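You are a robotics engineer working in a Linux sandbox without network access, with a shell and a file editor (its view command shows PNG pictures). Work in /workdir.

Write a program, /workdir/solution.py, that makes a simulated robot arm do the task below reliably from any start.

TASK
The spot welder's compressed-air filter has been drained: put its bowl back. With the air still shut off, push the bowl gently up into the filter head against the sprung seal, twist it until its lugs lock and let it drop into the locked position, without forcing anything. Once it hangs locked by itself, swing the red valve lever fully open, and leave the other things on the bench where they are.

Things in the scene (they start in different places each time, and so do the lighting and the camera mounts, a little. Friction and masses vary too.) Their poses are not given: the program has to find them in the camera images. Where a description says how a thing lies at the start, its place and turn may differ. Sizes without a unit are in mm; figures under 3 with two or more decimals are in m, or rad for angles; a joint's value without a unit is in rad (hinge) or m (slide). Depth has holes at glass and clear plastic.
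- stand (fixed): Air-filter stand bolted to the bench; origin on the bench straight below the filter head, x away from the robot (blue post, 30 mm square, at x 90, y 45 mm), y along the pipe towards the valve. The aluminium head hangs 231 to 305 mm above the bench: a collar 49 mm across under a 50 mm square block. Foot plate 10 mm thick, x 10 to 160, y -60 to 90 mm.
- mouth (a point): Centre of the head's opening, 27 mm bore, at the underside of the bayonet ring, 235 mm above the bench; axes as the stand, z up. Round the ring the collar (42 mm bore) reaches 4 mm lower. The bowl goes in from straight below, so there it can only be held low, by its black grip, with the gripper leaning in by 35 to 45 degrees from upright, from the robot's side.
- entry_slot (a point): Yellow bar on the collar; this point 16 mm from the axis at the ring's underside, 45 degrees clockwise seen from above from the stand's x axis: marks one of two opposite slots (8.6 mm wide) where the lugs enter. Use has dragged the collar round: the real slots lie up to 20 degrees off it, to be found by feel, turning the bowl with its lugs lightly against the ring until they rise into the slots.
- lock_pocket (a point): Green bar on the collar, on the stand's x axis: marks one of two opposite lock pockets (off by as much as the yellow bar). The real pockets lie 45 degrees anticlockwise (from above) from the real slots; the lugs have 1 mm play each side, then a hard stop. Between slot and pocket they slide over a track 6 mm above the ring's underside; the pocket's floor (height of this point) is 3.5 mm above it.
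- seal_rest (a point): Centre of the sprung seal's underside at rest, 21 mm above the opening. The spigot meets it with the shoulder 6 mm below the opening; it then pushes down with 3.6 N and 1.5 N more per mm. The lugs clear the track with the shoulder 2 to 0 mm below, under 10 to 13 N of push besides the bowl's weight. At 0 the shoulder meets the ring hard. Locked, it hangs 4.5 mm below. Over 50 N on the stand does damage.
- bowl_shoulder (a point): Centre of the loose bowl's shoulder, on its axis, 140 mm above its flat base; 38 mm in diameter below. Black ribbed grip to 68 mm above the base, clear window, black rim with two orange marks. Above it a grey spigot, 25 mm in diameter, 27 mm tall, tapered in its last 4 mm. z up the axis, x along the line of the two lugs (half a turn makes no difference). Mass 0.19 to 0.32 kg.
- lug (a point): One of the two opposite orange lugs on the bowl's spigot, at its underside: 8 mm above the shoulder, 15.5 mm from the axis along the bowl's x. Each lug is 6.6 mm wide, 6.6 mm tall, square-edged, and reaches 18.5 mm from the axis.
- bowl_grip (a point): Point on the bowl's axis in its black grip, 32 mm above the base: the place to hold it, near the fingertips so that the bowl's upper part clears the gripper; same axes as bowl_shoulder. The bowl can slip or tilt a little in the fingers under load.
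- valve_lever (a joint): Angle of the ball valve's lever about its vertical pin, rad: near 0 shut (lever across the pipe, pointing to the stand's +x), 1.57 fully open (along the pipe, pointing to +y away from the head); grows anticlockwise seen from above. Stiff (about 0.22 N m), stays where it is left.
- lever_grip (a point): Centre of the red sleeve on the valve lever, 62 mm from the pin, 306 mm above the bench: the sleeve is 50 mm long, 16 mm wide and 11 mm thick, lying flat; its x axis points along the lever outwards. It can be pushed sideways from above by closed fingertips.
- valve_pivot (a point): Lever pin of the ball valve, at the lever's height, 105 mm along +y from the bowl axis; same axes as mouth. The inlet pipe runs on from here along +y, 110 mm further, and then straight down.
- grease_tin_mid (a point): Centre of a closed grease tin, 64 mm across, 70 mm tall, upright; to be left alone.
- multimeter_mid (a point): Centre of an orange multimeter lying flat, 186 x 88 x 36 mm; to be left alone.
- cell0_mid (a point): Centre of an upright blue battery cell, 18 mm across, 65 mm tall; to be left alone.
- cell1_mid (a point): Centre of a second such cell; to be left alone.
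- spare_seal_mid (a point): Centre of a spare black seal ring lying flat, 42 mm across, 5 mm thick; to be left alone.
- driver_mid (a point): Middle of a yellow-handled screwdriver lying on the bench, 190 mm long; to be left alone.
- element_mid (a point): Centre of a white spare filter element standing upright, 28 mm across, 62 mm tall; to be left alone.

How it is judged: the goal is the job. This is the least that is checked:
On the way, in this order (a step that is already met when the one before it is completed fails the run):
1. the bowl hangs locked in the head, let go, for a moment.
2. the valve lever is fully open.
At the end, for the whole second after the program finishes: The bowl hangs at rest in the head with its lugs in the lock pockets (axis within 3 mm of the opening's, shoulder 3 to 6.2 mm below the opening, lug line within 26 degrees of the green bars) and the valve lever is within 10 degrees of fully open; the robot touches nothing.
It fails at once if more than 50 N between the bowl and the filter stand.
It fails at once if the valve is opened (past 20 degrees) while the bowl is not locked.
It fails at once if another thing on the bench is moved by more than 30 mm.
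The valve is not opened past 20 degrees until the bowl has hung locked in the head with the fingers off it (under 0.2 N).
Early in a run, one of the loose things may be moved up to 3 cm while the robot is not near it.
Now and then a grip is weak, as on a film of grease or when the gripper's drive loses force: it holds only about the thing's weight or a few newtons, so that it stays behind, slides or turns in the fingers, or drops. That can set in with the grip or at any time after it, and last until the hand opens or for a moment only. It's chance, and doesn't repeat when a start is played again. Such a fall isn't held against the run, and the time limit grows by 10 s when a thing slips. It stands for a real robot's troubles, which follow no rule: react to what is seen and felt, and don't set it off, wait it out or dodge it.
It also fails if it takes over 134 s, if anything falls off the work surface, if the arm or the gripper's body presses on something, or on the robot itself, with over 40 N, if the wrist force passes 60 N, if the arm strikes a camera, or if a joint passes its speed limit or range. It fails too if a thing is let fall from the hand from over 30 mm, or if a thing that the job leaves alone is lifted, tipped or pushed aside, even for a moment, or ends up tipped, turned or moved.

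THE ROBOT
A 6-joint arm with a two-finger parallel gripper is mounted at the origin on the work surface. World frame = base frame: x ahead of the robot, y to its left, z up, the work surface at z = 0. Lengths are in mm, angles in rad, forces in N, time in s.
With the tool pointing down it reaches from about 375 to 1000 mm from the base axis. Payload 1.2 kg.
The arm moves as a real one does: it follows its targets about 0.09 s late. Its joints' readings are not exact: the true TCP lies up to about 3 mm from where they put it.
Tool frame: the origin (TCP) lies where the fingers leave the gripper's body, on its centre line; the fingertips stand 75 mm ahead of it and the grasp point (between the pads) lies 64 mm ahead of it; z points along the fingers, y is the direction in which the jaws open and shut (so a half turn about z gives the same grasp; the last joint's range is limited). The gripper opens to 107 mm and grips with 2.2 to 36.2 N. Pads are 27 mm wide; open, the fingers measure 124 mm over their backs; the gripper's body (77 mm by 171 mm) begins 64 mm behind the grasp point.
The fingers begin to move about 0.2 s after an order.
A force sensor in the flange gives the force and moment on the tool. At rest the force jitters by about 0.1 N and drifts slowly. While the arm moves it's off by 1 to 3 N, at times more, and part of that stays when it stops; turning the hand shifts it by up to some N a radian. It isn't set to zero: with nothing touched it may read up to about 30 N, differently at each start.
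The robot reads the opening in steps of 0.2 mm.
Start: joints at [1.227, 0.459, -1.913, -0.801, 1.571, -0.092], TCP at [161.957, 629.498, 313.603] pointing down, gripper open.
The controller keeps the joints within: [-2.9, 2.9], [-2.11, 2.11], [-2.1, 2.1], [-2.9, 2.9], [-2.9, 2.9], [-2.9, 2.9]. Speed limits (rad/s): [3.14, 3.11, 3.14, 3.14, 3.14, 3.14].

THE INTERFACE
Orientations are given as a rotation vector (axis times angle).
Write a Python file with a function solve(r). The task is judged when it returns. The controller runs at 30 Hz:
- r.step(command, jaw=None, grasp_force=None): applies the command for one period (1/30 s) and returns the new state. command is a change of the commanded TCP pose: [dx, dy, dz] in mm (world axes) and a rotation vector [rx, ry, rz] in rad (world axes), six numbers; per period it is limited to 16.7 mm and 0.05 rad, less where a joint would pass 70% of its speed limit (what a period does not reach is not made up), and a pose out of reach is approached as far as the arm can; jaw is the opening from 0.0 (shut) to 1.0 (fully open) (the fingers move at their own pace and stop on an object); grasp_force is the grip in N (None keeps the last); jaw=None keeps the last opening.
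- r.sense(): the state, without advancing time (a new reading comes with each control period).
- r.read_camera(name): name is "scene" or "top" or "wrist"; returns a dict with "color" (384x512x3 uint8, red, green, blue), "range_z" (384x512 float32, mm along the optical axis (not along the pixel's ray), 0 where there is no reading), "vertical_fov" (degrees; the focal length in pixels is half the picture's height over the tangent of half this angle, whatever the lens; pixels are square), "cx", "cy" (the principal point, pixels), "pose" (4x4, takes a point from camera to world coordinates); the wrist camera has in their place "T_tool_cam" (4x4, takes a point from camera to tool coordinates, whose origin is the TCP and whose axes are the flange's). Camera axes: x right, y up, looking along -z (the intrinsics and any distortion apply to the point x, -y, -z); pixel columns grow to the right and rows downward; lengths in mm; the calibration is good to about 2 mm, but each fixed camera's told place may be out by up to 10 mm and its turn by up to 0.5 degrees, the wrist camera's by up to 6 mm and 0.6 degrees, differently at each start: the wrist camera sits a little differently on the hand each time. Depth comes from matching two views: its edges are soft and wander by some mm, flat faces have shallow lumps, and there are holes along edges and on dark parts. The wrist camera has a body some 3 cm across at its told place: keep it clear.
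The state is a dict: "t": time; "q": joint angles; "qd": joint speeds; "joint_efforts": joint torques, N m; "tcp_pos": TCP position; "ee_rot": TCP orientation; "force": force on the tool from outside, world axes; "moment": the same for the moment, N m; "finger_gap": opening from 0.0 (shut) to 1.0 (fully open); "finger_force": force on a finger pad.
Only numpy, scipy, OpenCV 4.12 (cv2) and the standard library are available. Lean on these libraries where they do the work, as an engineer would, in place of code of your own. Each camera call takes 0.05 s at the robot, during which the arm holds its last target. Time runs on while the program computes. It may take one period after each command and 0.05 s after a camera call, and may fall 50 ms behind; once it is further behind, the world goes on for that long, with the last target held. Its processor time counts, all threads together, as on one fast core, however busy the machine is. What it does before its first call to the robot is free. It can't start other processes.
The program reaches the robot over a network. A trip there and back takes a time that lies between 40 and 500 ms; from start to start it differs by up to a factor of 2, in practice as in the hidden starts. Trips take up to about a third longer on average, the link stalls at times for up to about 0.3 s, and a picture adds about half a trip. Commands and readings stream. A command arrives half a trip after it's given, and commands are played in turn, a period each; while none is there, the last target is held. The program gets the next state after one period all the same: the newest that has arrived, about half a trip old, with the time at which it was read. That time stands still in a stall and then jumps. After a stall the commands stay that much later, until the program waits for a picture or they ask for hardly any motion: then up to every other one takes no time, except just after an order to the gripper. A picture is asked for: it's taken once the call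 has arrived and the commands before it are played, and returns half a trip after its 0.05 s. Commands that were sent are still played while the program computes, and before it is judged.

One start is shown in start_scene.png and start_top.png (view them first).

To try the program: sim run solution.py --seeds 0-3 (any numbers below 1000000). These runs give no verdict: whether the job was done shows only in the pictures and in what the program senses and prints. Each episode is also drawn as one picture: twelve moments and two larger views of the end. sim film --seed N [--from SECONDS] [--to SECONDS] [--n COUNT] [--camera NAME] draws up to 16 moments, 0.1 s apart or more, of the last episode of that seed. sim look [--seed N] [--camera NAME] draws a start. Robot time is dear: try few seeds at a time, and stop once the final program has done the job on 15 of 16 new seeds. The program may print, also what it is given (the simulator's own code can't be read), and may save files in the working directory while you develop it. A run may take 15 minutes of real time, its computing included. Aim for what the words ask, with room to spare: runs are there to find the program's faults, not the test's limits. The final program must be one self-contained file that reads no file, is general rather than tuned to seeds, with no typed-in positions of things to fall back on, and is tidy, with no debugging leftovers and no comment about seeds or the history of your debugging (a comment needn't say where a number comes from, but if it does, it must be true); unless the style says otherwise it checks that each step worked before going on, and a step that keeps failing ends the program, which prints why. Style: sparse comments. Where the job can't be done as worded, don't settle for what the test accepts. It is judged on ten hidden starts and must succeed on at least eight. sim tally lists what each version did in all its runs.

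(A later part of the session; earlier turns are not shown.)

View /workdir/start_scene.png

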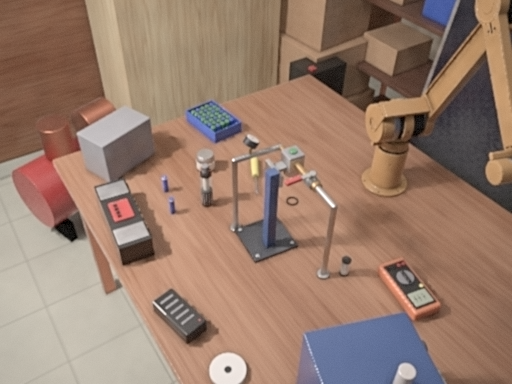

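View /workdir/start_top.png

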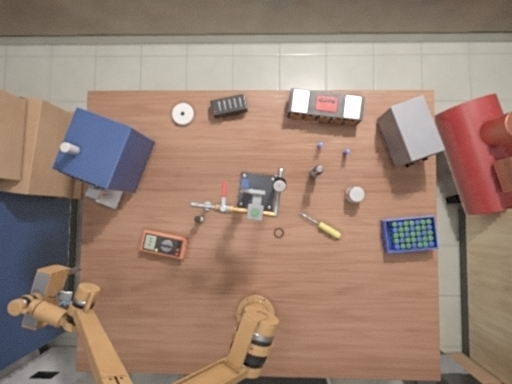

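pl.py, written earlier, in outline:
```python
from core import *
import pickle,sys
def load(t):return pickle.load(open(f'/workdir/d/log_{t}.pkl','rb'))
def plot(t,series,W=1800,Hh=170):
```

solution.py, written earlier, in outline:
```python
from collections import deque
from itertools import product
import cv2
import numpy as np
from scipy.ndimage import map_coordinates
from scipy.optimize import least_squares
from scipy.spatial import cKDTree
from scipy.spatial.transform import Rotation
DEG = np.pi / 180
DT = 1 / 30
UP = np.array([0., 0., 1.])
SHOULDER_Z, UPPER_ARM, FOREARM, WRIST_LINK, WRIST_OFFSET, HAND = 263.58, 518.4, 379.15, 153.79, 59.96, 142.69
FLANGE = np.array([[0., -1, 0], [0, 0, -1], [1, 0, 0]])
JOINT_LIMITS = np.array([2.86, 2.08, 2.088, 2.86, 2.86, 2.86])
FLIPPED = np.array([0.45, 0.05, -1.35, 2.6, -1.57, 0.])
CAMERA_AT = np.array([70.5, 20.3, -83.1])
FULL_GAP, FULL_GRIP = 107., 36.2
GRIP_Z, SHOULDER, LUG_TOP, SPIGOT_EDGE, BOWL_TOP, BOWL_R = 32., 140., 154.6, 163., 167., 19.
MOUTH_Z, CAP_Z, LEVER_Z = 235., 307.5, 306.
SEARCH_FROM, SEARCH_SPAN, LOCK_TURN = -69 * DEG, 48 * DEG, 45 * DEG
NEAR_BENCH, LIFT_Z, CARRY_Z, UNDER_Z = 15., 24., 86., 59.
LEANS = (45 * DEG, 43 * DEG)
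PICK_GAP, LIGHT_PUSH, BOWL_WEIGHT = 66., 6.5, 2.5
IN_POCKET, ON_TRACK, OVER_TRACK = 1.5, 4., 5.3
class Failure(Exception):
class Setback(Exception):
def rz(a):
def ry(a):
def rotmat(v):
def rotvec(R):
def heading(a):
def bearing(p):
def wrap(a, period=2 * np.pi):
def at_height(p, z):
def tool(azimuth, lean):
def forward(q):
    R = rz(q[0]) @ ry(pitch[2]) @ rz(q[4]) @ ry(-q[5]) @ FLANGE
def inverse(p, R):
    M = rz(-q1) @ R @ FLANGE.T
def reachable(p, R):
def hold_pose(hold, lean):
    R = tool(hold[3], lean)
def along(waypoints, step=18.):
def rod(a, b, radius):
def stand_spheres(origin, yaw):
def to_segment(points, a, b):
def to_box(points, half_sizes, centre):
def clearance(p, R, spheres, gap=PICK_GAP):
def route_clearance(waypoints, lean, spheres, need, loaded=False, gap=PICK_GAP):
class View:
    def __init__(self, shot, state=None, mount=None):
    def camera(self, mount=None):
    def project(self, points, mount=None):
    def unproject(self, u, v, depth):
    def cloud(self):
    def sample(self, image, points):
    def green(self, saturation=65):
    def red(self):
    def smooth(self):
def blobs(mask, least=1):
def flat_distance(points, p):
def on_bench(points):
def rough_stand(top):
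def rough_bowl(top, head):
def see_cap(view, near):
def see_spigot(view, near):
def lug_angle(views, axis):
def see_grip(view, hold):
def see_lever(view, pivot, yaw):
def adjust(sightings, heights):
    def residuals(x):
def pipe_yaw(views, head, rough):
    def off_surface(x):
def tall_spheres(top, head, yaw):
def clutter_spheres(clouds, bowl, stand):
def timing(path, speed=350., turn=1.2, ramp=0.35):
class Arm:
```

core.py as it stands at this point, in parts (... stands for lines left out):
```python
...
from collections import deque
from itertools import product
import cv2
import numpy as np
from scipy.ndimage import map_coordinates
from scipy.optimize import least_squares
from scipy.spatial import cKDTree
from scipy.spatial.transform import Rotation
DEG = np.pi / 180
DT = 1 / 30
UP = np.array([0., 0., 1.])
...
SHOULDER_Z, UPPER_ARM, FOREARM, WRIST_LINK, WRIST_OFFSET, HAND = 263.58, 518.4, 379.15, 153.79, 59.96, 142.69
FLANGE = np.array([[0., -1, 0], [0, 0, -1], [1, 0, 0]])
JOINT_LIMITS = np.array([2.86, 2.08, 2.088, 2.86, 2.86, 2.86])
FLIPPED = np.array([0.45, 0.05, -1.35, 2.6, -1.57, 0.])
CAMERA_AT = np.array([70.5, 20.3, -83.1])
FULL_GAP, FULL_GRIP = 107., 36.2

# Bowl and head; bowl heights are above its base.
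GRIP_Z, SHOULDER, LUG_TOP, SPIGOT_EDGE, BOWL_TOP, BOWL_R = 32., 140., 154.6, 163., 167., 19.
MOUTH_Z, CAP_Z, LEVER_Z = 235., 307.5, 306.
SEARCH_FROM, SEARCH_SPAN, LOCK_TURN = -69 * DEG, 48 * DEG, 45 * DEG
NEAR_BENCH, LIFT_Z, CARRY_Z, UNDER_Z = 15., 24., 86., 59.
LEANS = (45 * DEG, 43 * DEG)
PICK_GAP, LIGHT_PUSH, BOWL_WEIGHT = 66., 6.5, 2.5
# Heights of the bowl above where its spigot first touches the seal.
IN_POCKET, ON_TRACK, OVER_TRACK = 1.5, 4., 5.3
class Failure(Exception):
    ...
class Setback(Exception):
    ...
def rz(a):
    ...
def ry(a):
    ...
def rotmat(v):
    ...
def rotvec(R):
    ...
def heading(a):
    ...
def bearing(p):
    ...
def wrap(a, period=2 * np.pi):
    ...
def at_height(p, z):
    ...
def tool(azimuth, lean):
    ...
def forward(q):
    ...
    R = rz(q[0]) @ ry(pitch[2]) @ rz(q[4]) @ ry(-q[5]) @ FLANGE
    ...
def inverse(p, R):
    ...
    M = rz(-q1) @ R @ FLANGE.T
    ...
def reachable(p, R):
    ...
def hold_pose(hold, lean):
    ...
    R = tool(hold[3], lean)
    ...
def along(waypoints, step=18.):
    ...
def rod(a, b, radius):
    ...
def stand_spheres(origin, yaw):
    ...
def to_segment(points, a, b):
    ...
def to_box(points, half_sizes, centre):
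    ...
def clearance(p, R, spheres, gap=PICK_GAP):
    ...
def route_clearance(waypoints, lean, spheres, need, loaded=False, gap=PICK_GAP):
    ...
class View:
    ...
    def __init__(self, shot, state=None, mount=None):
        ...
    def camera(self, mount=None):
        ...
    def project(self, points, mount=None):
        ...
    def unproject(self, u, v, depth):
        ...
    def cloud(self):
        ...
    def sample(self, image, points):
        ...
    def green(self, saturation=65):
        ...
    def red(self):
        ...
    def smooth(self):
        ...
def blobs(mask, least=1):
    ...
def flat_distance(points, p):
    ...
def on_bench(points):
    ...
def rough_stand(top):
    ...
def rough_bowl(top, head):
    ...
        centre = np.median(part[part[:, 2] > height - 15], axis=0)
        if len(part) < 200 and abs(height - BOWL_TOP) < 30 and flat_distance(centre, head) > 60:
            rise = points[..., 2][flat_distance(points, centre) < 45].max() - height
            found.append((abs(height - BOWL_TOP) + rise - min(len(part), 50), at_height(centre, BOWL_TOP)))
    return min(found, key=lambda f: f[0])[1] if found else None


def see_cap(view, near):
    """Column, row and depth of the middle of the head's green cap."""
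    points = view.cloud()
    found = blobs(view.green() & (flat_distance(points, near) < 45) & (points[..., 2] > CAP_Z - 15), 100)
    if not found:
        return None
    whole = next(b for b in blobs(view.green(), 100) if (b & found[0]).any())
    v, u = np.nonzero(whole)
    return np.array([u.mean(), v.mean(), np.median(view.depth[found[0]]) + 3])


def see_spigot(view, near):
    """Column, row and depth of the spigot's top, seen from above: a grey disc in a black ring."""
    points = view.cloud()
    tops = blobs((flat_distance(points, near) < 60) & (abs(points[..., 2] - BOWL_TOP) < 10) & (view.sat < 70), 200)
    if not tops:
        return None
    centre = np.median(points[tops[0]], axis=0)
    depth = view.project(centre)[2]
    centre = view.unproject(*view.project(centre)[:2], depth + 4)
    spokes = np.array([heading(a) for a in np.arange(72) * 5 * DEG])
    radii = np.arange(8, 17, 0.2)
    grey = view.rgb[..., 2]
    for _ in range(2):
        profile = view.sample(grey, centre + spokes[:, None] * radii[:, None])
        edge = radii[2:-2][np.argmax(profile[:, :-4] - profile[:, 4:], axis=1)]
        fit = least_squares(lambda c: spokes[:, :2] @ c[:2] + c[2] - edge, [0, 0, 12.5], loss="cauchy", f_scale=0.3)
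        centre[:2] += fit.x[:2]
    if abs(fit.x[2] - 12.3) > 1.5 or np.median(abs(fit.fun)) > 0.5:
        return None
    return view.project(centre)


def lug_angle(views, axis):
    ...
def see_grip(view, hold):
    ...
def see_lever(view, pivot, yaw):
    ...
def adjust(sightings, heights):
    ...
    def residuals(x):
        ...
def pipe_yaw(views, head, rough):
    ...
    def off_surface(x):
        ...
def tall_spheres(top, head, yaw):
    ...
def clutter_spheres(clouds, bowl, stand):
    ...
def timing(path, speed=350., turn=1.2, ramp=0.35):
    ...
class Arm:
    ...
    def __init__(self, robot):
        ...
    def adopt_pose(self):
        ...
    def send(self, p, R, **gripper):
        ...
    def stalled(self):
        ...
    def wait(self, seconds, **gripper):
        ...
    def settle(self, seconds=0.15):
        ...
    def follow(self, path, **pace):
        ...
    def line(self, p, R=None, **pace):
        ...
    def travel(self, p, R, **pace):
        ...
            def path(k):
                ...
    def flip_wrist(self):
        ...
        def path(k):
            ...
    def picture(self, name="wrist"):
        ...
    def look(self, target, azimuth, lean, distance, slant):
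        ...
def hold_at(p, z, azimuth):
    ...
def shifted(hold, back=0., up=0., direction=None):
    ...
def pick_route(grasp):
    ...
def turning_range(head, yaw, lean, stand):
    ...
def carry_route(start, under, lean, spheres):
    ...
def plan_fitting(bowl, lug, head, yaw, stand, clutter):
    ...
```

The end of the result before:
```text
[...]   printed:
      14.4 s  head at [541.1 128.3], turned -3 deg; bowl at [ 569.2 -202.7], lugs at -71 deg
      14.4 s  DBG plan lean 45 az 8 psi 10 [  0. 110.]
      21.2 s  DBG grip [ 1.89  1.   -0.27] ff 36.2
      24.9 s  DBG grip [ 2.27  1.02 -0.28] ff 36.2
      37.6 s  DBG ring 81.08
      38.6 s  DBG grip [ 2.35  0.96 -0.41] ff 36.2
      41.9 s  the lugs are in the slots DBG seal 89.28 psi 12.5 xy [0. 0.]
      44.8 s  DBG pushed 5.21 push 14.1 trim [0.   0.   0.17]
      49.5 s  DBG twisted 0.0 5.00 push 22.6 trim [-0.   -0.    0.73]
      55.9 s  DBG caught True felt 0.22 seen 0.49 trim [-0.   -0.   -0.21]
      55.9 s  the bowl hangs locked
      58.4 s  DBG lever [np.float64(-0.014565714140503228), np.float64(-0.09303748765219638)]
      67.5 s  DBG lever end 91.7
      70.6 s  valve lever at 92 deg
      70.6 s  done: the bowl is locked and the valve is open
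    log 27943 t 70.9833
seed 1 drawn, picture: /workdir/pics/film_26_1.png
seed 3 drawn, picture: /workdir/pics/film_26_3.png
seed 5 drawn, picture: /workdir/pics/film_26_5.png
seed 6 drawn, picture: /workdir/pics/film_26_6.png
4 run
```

```bash
cd /workdir; python3 pl.py 18015 25.5 45 27943 42 57; cat > o2.py <<'E'
from pl import *
rows=[]
for tag,idx in ((18015,(1,2,3,4)),(2545,(5,6,7,8))):
    S,C,P=load(tag);rows.append(np.hstack([P[i][2]['color'][...,::-1] for i in idx]))
cv2.imwrite('m2.png',np.vstack(rows))
import solution as so
for tag in (18015,12968,90514,5450,2545,27943):
    S,C,P=load(tag);m=np.zeros(6);top=View(P[0][2]);V=[View(p[2],S[p[1]+1],m) for p in P[1:5]]
    h0,yaw=rough_stand(top);b=rough_bowl(top,h0)
    s=[(v,0,see_cap(v,h0)) for v in V[:2]]+[(v,1,see_spigot(v,b)) for v in V[2:]]
    mm,marks,res=adjust(s,np.array([CAP_Z,163]));m[:]=mm
    print(tag,m[:3],m[3:]/DEG,marks.ravel(),np.array([v.project(marks[i])-p for v,i,p in s]).ravel())
    print('   moving?',[round(float(abs(S[p[1]+1]['qd']).max()),3) for p in P[1:5]],[np.round(np.linalg.norm(S[p[1]+1]['tcp_pos']-S[p[1]+4]['tcp_pos']),2) for p in P[1:5]],[round(S[p[1]+1]['t']-S[p[1]-1]['t'],2) for p in P[1:5]])
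E
python3 o2.py
```

View /workdir/m.png

View /workdir/m2.png

```text
18015 [-0.65 -0.73  4.29] [ 0.18  0.4  -0.97] [ 578.29  -11.02  304.    548.64 -350.01  162.97] [-1.17 -1.1   5.95 -0.22  1.78  3.9   0.28 -0.83 -1.4   0.89  0.18 -2.31]
   moving? [0.002, 0.001, 0.001, 0.002] [np.float64(0.01), np.float64(0.04), np.float64(0.01), np.float64(0.08)] [0.62, 0.67, 0.58, 0.75]
12968 [ 3.06 -0.72  2.86] [ 0.19  0.06 -0.09] [ 611.7    63.53  307.43  498.31 -263.28  162.37] [-0.23 -0.09  2.75  0.09  0.25  1.46 -0.06 -0.15 -0.22  0.17 -0.07 -0.79]
   moving? [0.002, 0.001, 0.003, 0.002] [np.float64(0.01), np.float64(0.02), np.float64(0.0), np.float64(0.06)] [0.48, 0.52, 0.54, 0.57]
90514 [1.8  3.41 2.75] [ 0.15 -0.09 -0.11] [ 588.34  168.42  308.64  556.03 -474.91  162.56] [-0.05 -0.15  2.24 -0.01  0.09 -0.16  0.04 -0.07 -0.34  0.07  0.06 -1.24]
   moving? [0.003, 0.002, 0.002, 0.003] [np.float64(0.2), np.float64(0.02), np.float64(0.01), np.float64(0.2)] [0.84, 0.69, 0.8, 0.69]
5450 [ 3.99 -1.16  0.36] [ 0.21  0.06 -0.03] [ 545.64   52.41  306.93  450.51 -277.08  162.08] [-0.23  0.01  2.91  0.17  0.22  1.32 -0.15 -0.17 -0.87  0.17 -0.13 -1.35]
   moving? [0.002, 0.003, 0.002, 0.001] [np.float64(0.01), np.float64(0.01), np.float64(0.0), np.float64(0.1)] [0.62, 0.67, 0.71, 0.57]
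2545 [-3.26 -1.61 -0.3 ] [-0.03  0.06  0.01] [ 464.18  136.21  306.2   394.26 -126.34  161.83] [-0.31  0.    3.15  0.19  0.34  1.17 -0.1  -0.14 -0.94  0.16 -0.09 -1.12]
   moving? [0.004, 0.003, 0.002, 0.003] [np.float64(0.04), np.float64(0.05), np.float64(0.03), np.float64(0.08)] [0.65, 0.68, 0.63, 0.6]
27943 [ 0.39 -1.13  5.72] [ 0.1   0.11 -0.2 ] [ 541.07  128.26  307.32  569.23 -202.71  162.7 ] [-0.36 -0.36  3.2  -0.03  0.53  1.42  0.07 -0.25 -0.38  0.26  0.05 -0.92]
   moving? [0.003, 0.001, 0.002, 0.002] [np.float64(0.0), np.float64(0.02), np.float64(0.01), np.float64(0.11)] [0.73, 0.74, 0.83, 0.8]
```

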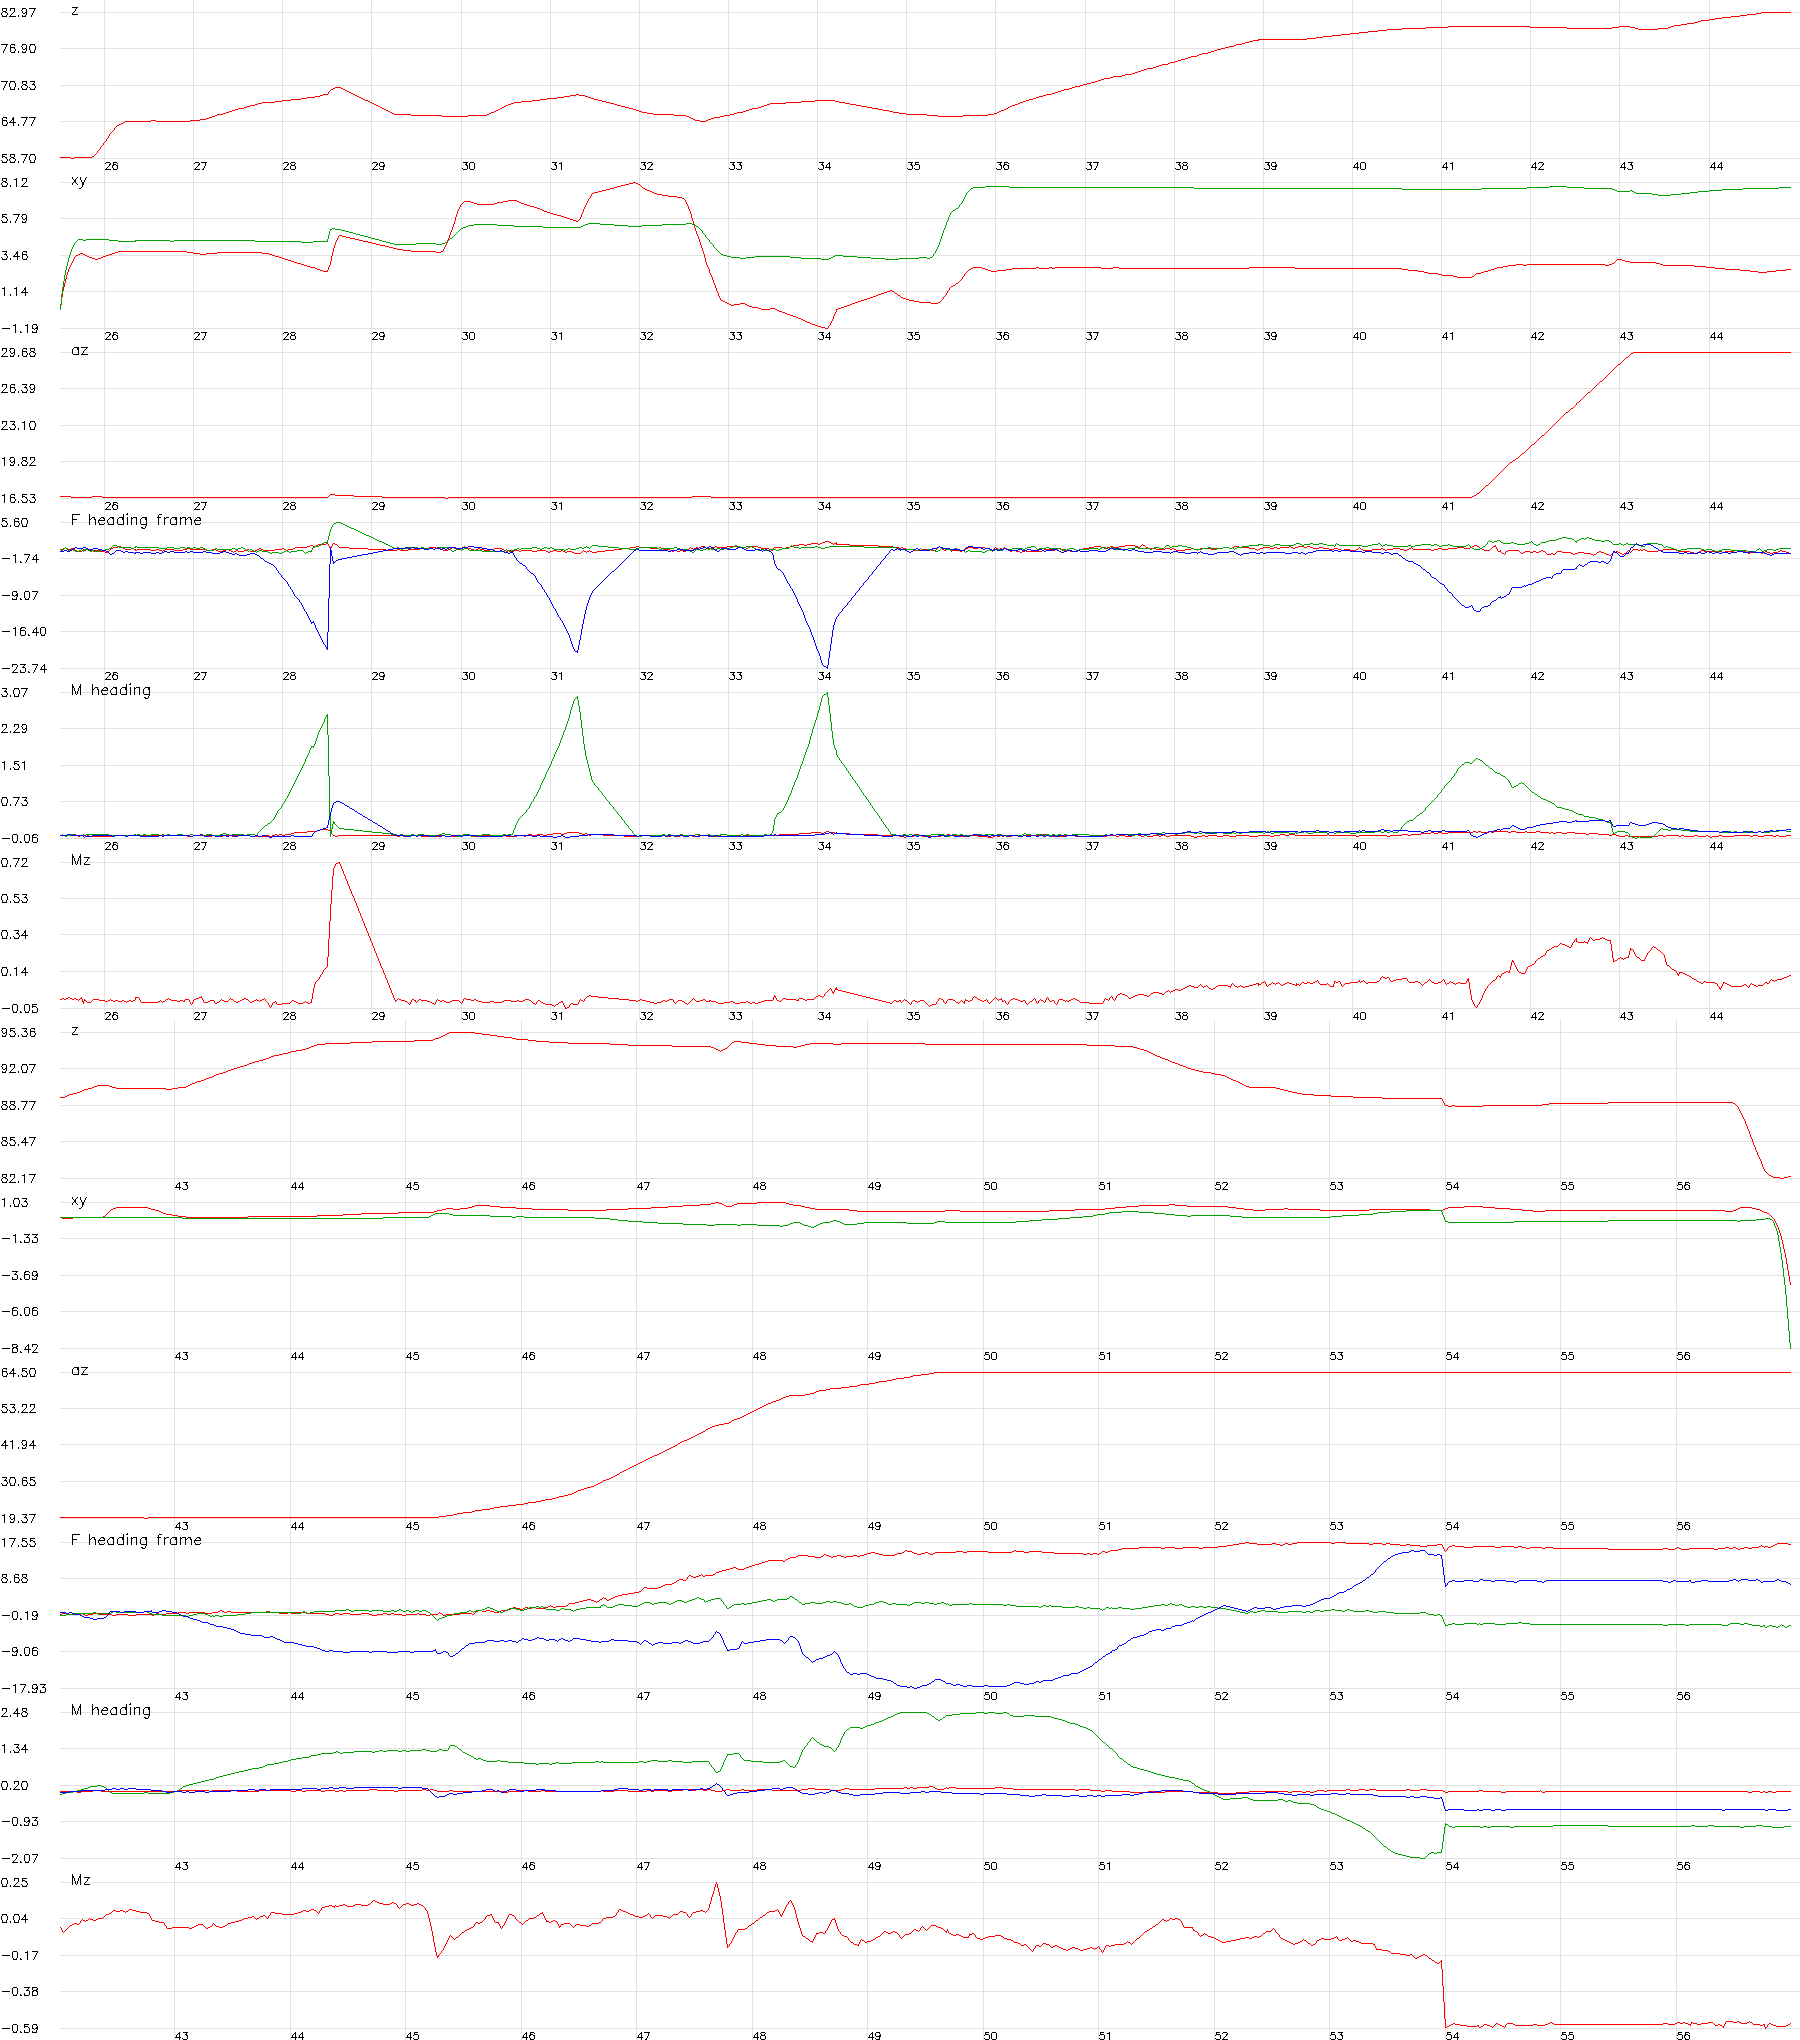

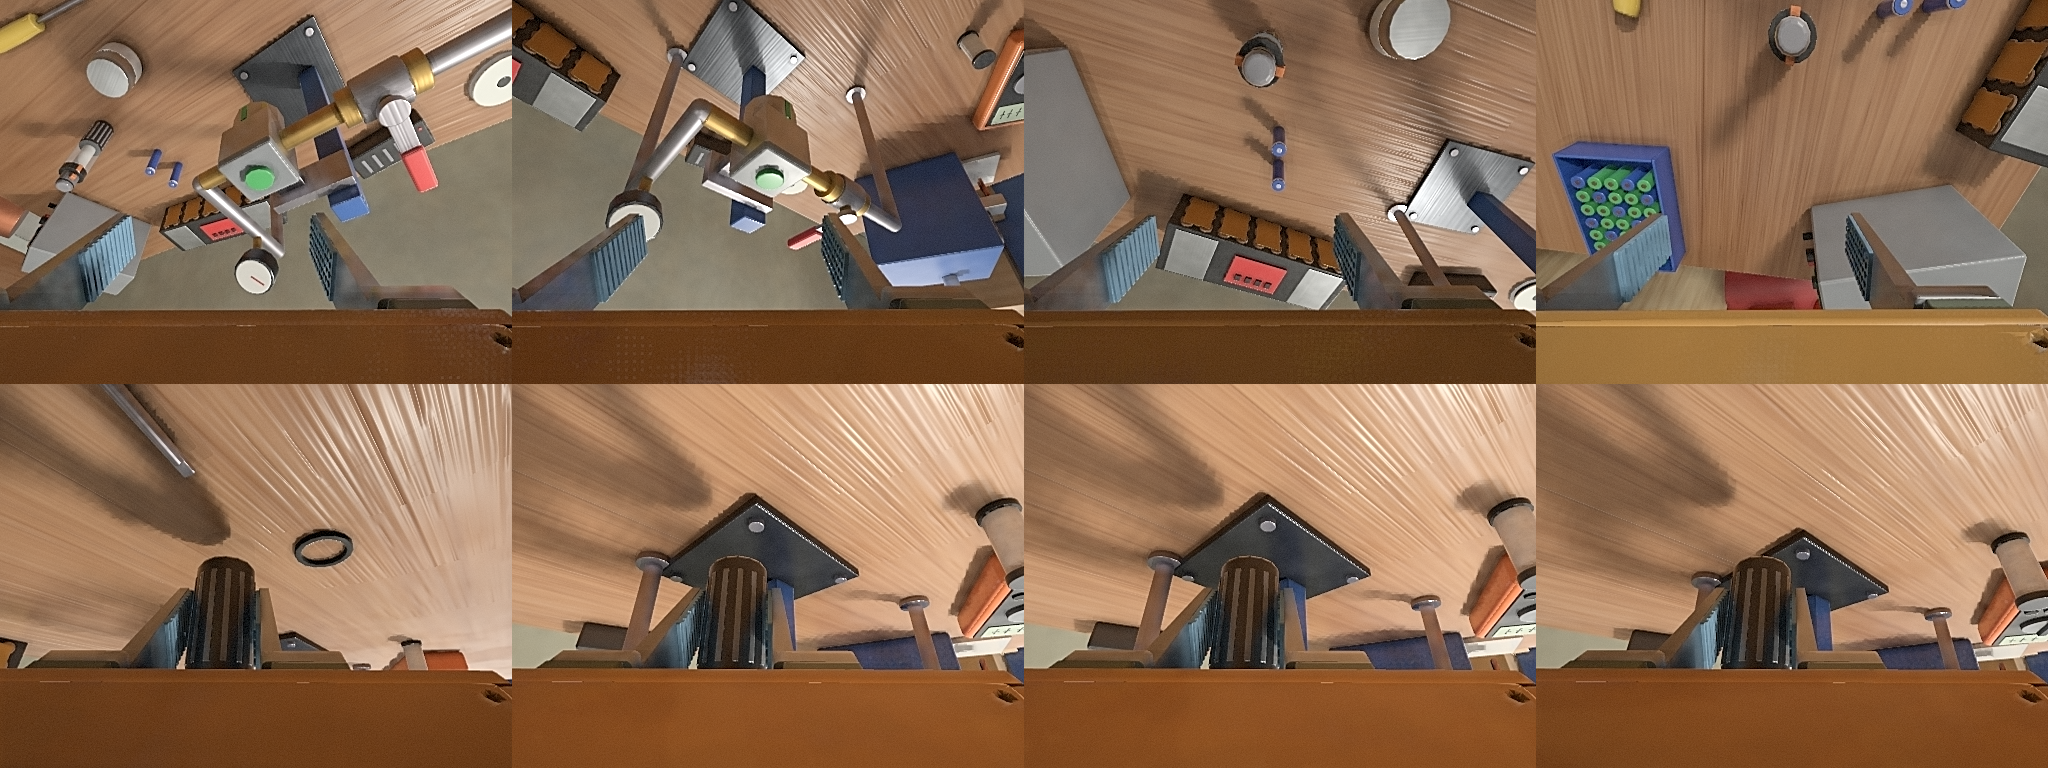

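```bash
cd /workdir; python3 - <<'E'
s=open('core.py').read()
a=s.index('def see_cap');b=s.index('def see_spigot')
s=s[:a]+'''def see_cap(view, near):
    """Column, row and depth of the middle of the head's green cap, from its outline."""
    points = view.cloud()
    found = blobs(view.green() & (flat_distance(points, near) < 45) & (points[..., 2] > CAP_Z - 15), 100)
    if not found:
        return None
    v, u = np.nonzero(found[0])
    pixel = np.array([u.mean(), v.mean(), np.median(view.depth[found[0]]) + 4])
    angles = np.arange(60) * 6 * DEG
    normals = np.c_[np.cos(angles), np.sin(angles)]
    rims = np.array([CAP_R * heading(a) + z * UP for a in angles for z in (-2.5, 2.5)])
    steps = np.arange(-4, 4.01, 0.25)
    colours = view.rgb.astype(np.float32)
    for _ in range(3):
        model = view.project(view.unproject(*pixel) + rims)[:, :2]
        outline = model[np.argmax(model @ normals.T, axis=0)]
        probes = (outline[:, None] + normals[:, None] * steps[:, None]).astype(np.float32)
        profile = cv2.remap(colours, probes[..., 0], probes[..., 1], cv2.INTER_LINEAR)
        # Red and blue both rise from the green cap to the grey block.
        rise = (profile[:, 4:] - profile[:, :-4]) @ np.float32([1, -0.6, 0.6])
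        edge = steps[2:-2][np.argmax(rise, axis=1)]
        fit = least_squares(lambda c: normals @ c[:2] + c[2] - edge, np.zeros(3), loss="cauchy", f_scale=0.4)
        pixel[:2] += fit.x[:2]
    view.dbg = outline + normals * edge[:, None], fit
    return pixel if np.median(abs(fit.fun)) < 0.7 and abs(fit.x[2]) < 2 else None


'''+s[b:]
s=s.replace("MOUTH_Z, CAP_Z, LEVER_Z = 235., 307.5, 306.","MOUTH_Z, CAP_Z, CAP_R, LEVER_Z = 235., 307.5, 12., 306.")
open('core.py','w').write(s)
E
cat > o2.py <<'E'
from pl import *
ims=[];tags=sys.argv[1:] or (18015,12968,90514,5450,2545,27943)
for tag in tags:
    S,C,P=load(tag);m=np.zeros(6);top=View(P[0][2]);V=[View(p[2],S[p[1]+1],m) for p in P[1:5]]
    h0,yaw=rough_stand(top);b=rough_bowl(top,h0)
    s=[(v,0,see_cap(v,h0)) for v in V[:2]]+[(v,1,see_spigot(v,b)) for v in V[2:]]
    for v in V[:2]:
        e,f=v.dbg;c=e.mean(0).round().astype(int);im=cv2.resize(v.rgb[c[1]-25:c[1]+25,c[0]-25:c[0]+25,::-1],(400,400),interpolation=cv2.INTER_CUBIC)
        for p in e:cv2.circle(im,tuple(((p-c+25.5)*8).astype(int)),2,(0,0,255),-1)
        ims.append(im);print('   ',f.x,np.median(abs(f.fun)).round(2),end='')
    if any(x[2] is None for x in s):print('none');continue
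    mm,marks,res=adjust(s,np.array([CAP_Z,163]));m[:]=mm
    print('\n',tag,m[:3],m[3:]/DEG,marks.ravel(),np.array([v.project(marks[i])-p for v,i,p in s]).ravel())
cv2.imwrite('m.png',np.vstack([np.hstack(ims[i:i+4]) for i in range(0,len(ims)-3,4)]))
E
python3 o2.py
```

View /workdir/m.png

```text
    [-0.02 -0.07 -0.43] 0.5    [0.03 1.03 0.35] 0.91none
    [-0.01  0.01 -0.58] 0.17    [ 0.01 -0.   -0.87] 0.36
 12968 [ 3.12 -0.86  2.55] [ 0.17  0.08 -0.18] [ 611.95   63.23  307.7   498.23 -263.32  162.58] [-0.21 -0.3   2.14 -0.08  0.35  0.57  0.06 -0.16 -0.14  0.18  0.04 -0.68]
    [ 0.03  0.03 -0.52] 0.23    [ 0.   -0.02 -0.87] 0.14
 90514 [1.83 3.29 2.63] [ 0.14 -0.08 -0.17] [ 588.73  168.36  308.66  555.99 -474.93  162.56] [-0.02 -0.31  1.64 -0.13  0.17 -0.93  0.13 -0.07 -0.27  0.07  0.13 -1.14]
    [-0.04  0.   -0.79] 0.22    [ 0.01 -0.08  0.21] 0.74none
    [ 0.07 -0.03 -0.8 ] 0.17    [-0.81 -0.34  0.03] 0.73none
    [-0.01  0.03 -0.5 ] 0.27    [ 0.02 -0.04 -0.92] 0.31
 27943 [ 0.46 -1.16  5.34] [ 0.08  0.12 -0.22] [ 541.26  128.34  307.64  569.19 -202.7   162.9 ] [-0.3  -0.48  2.47 -0.15  0.54  0.75  0.14 -0.22 -0.21  0.24  0.12 -0.75]
```

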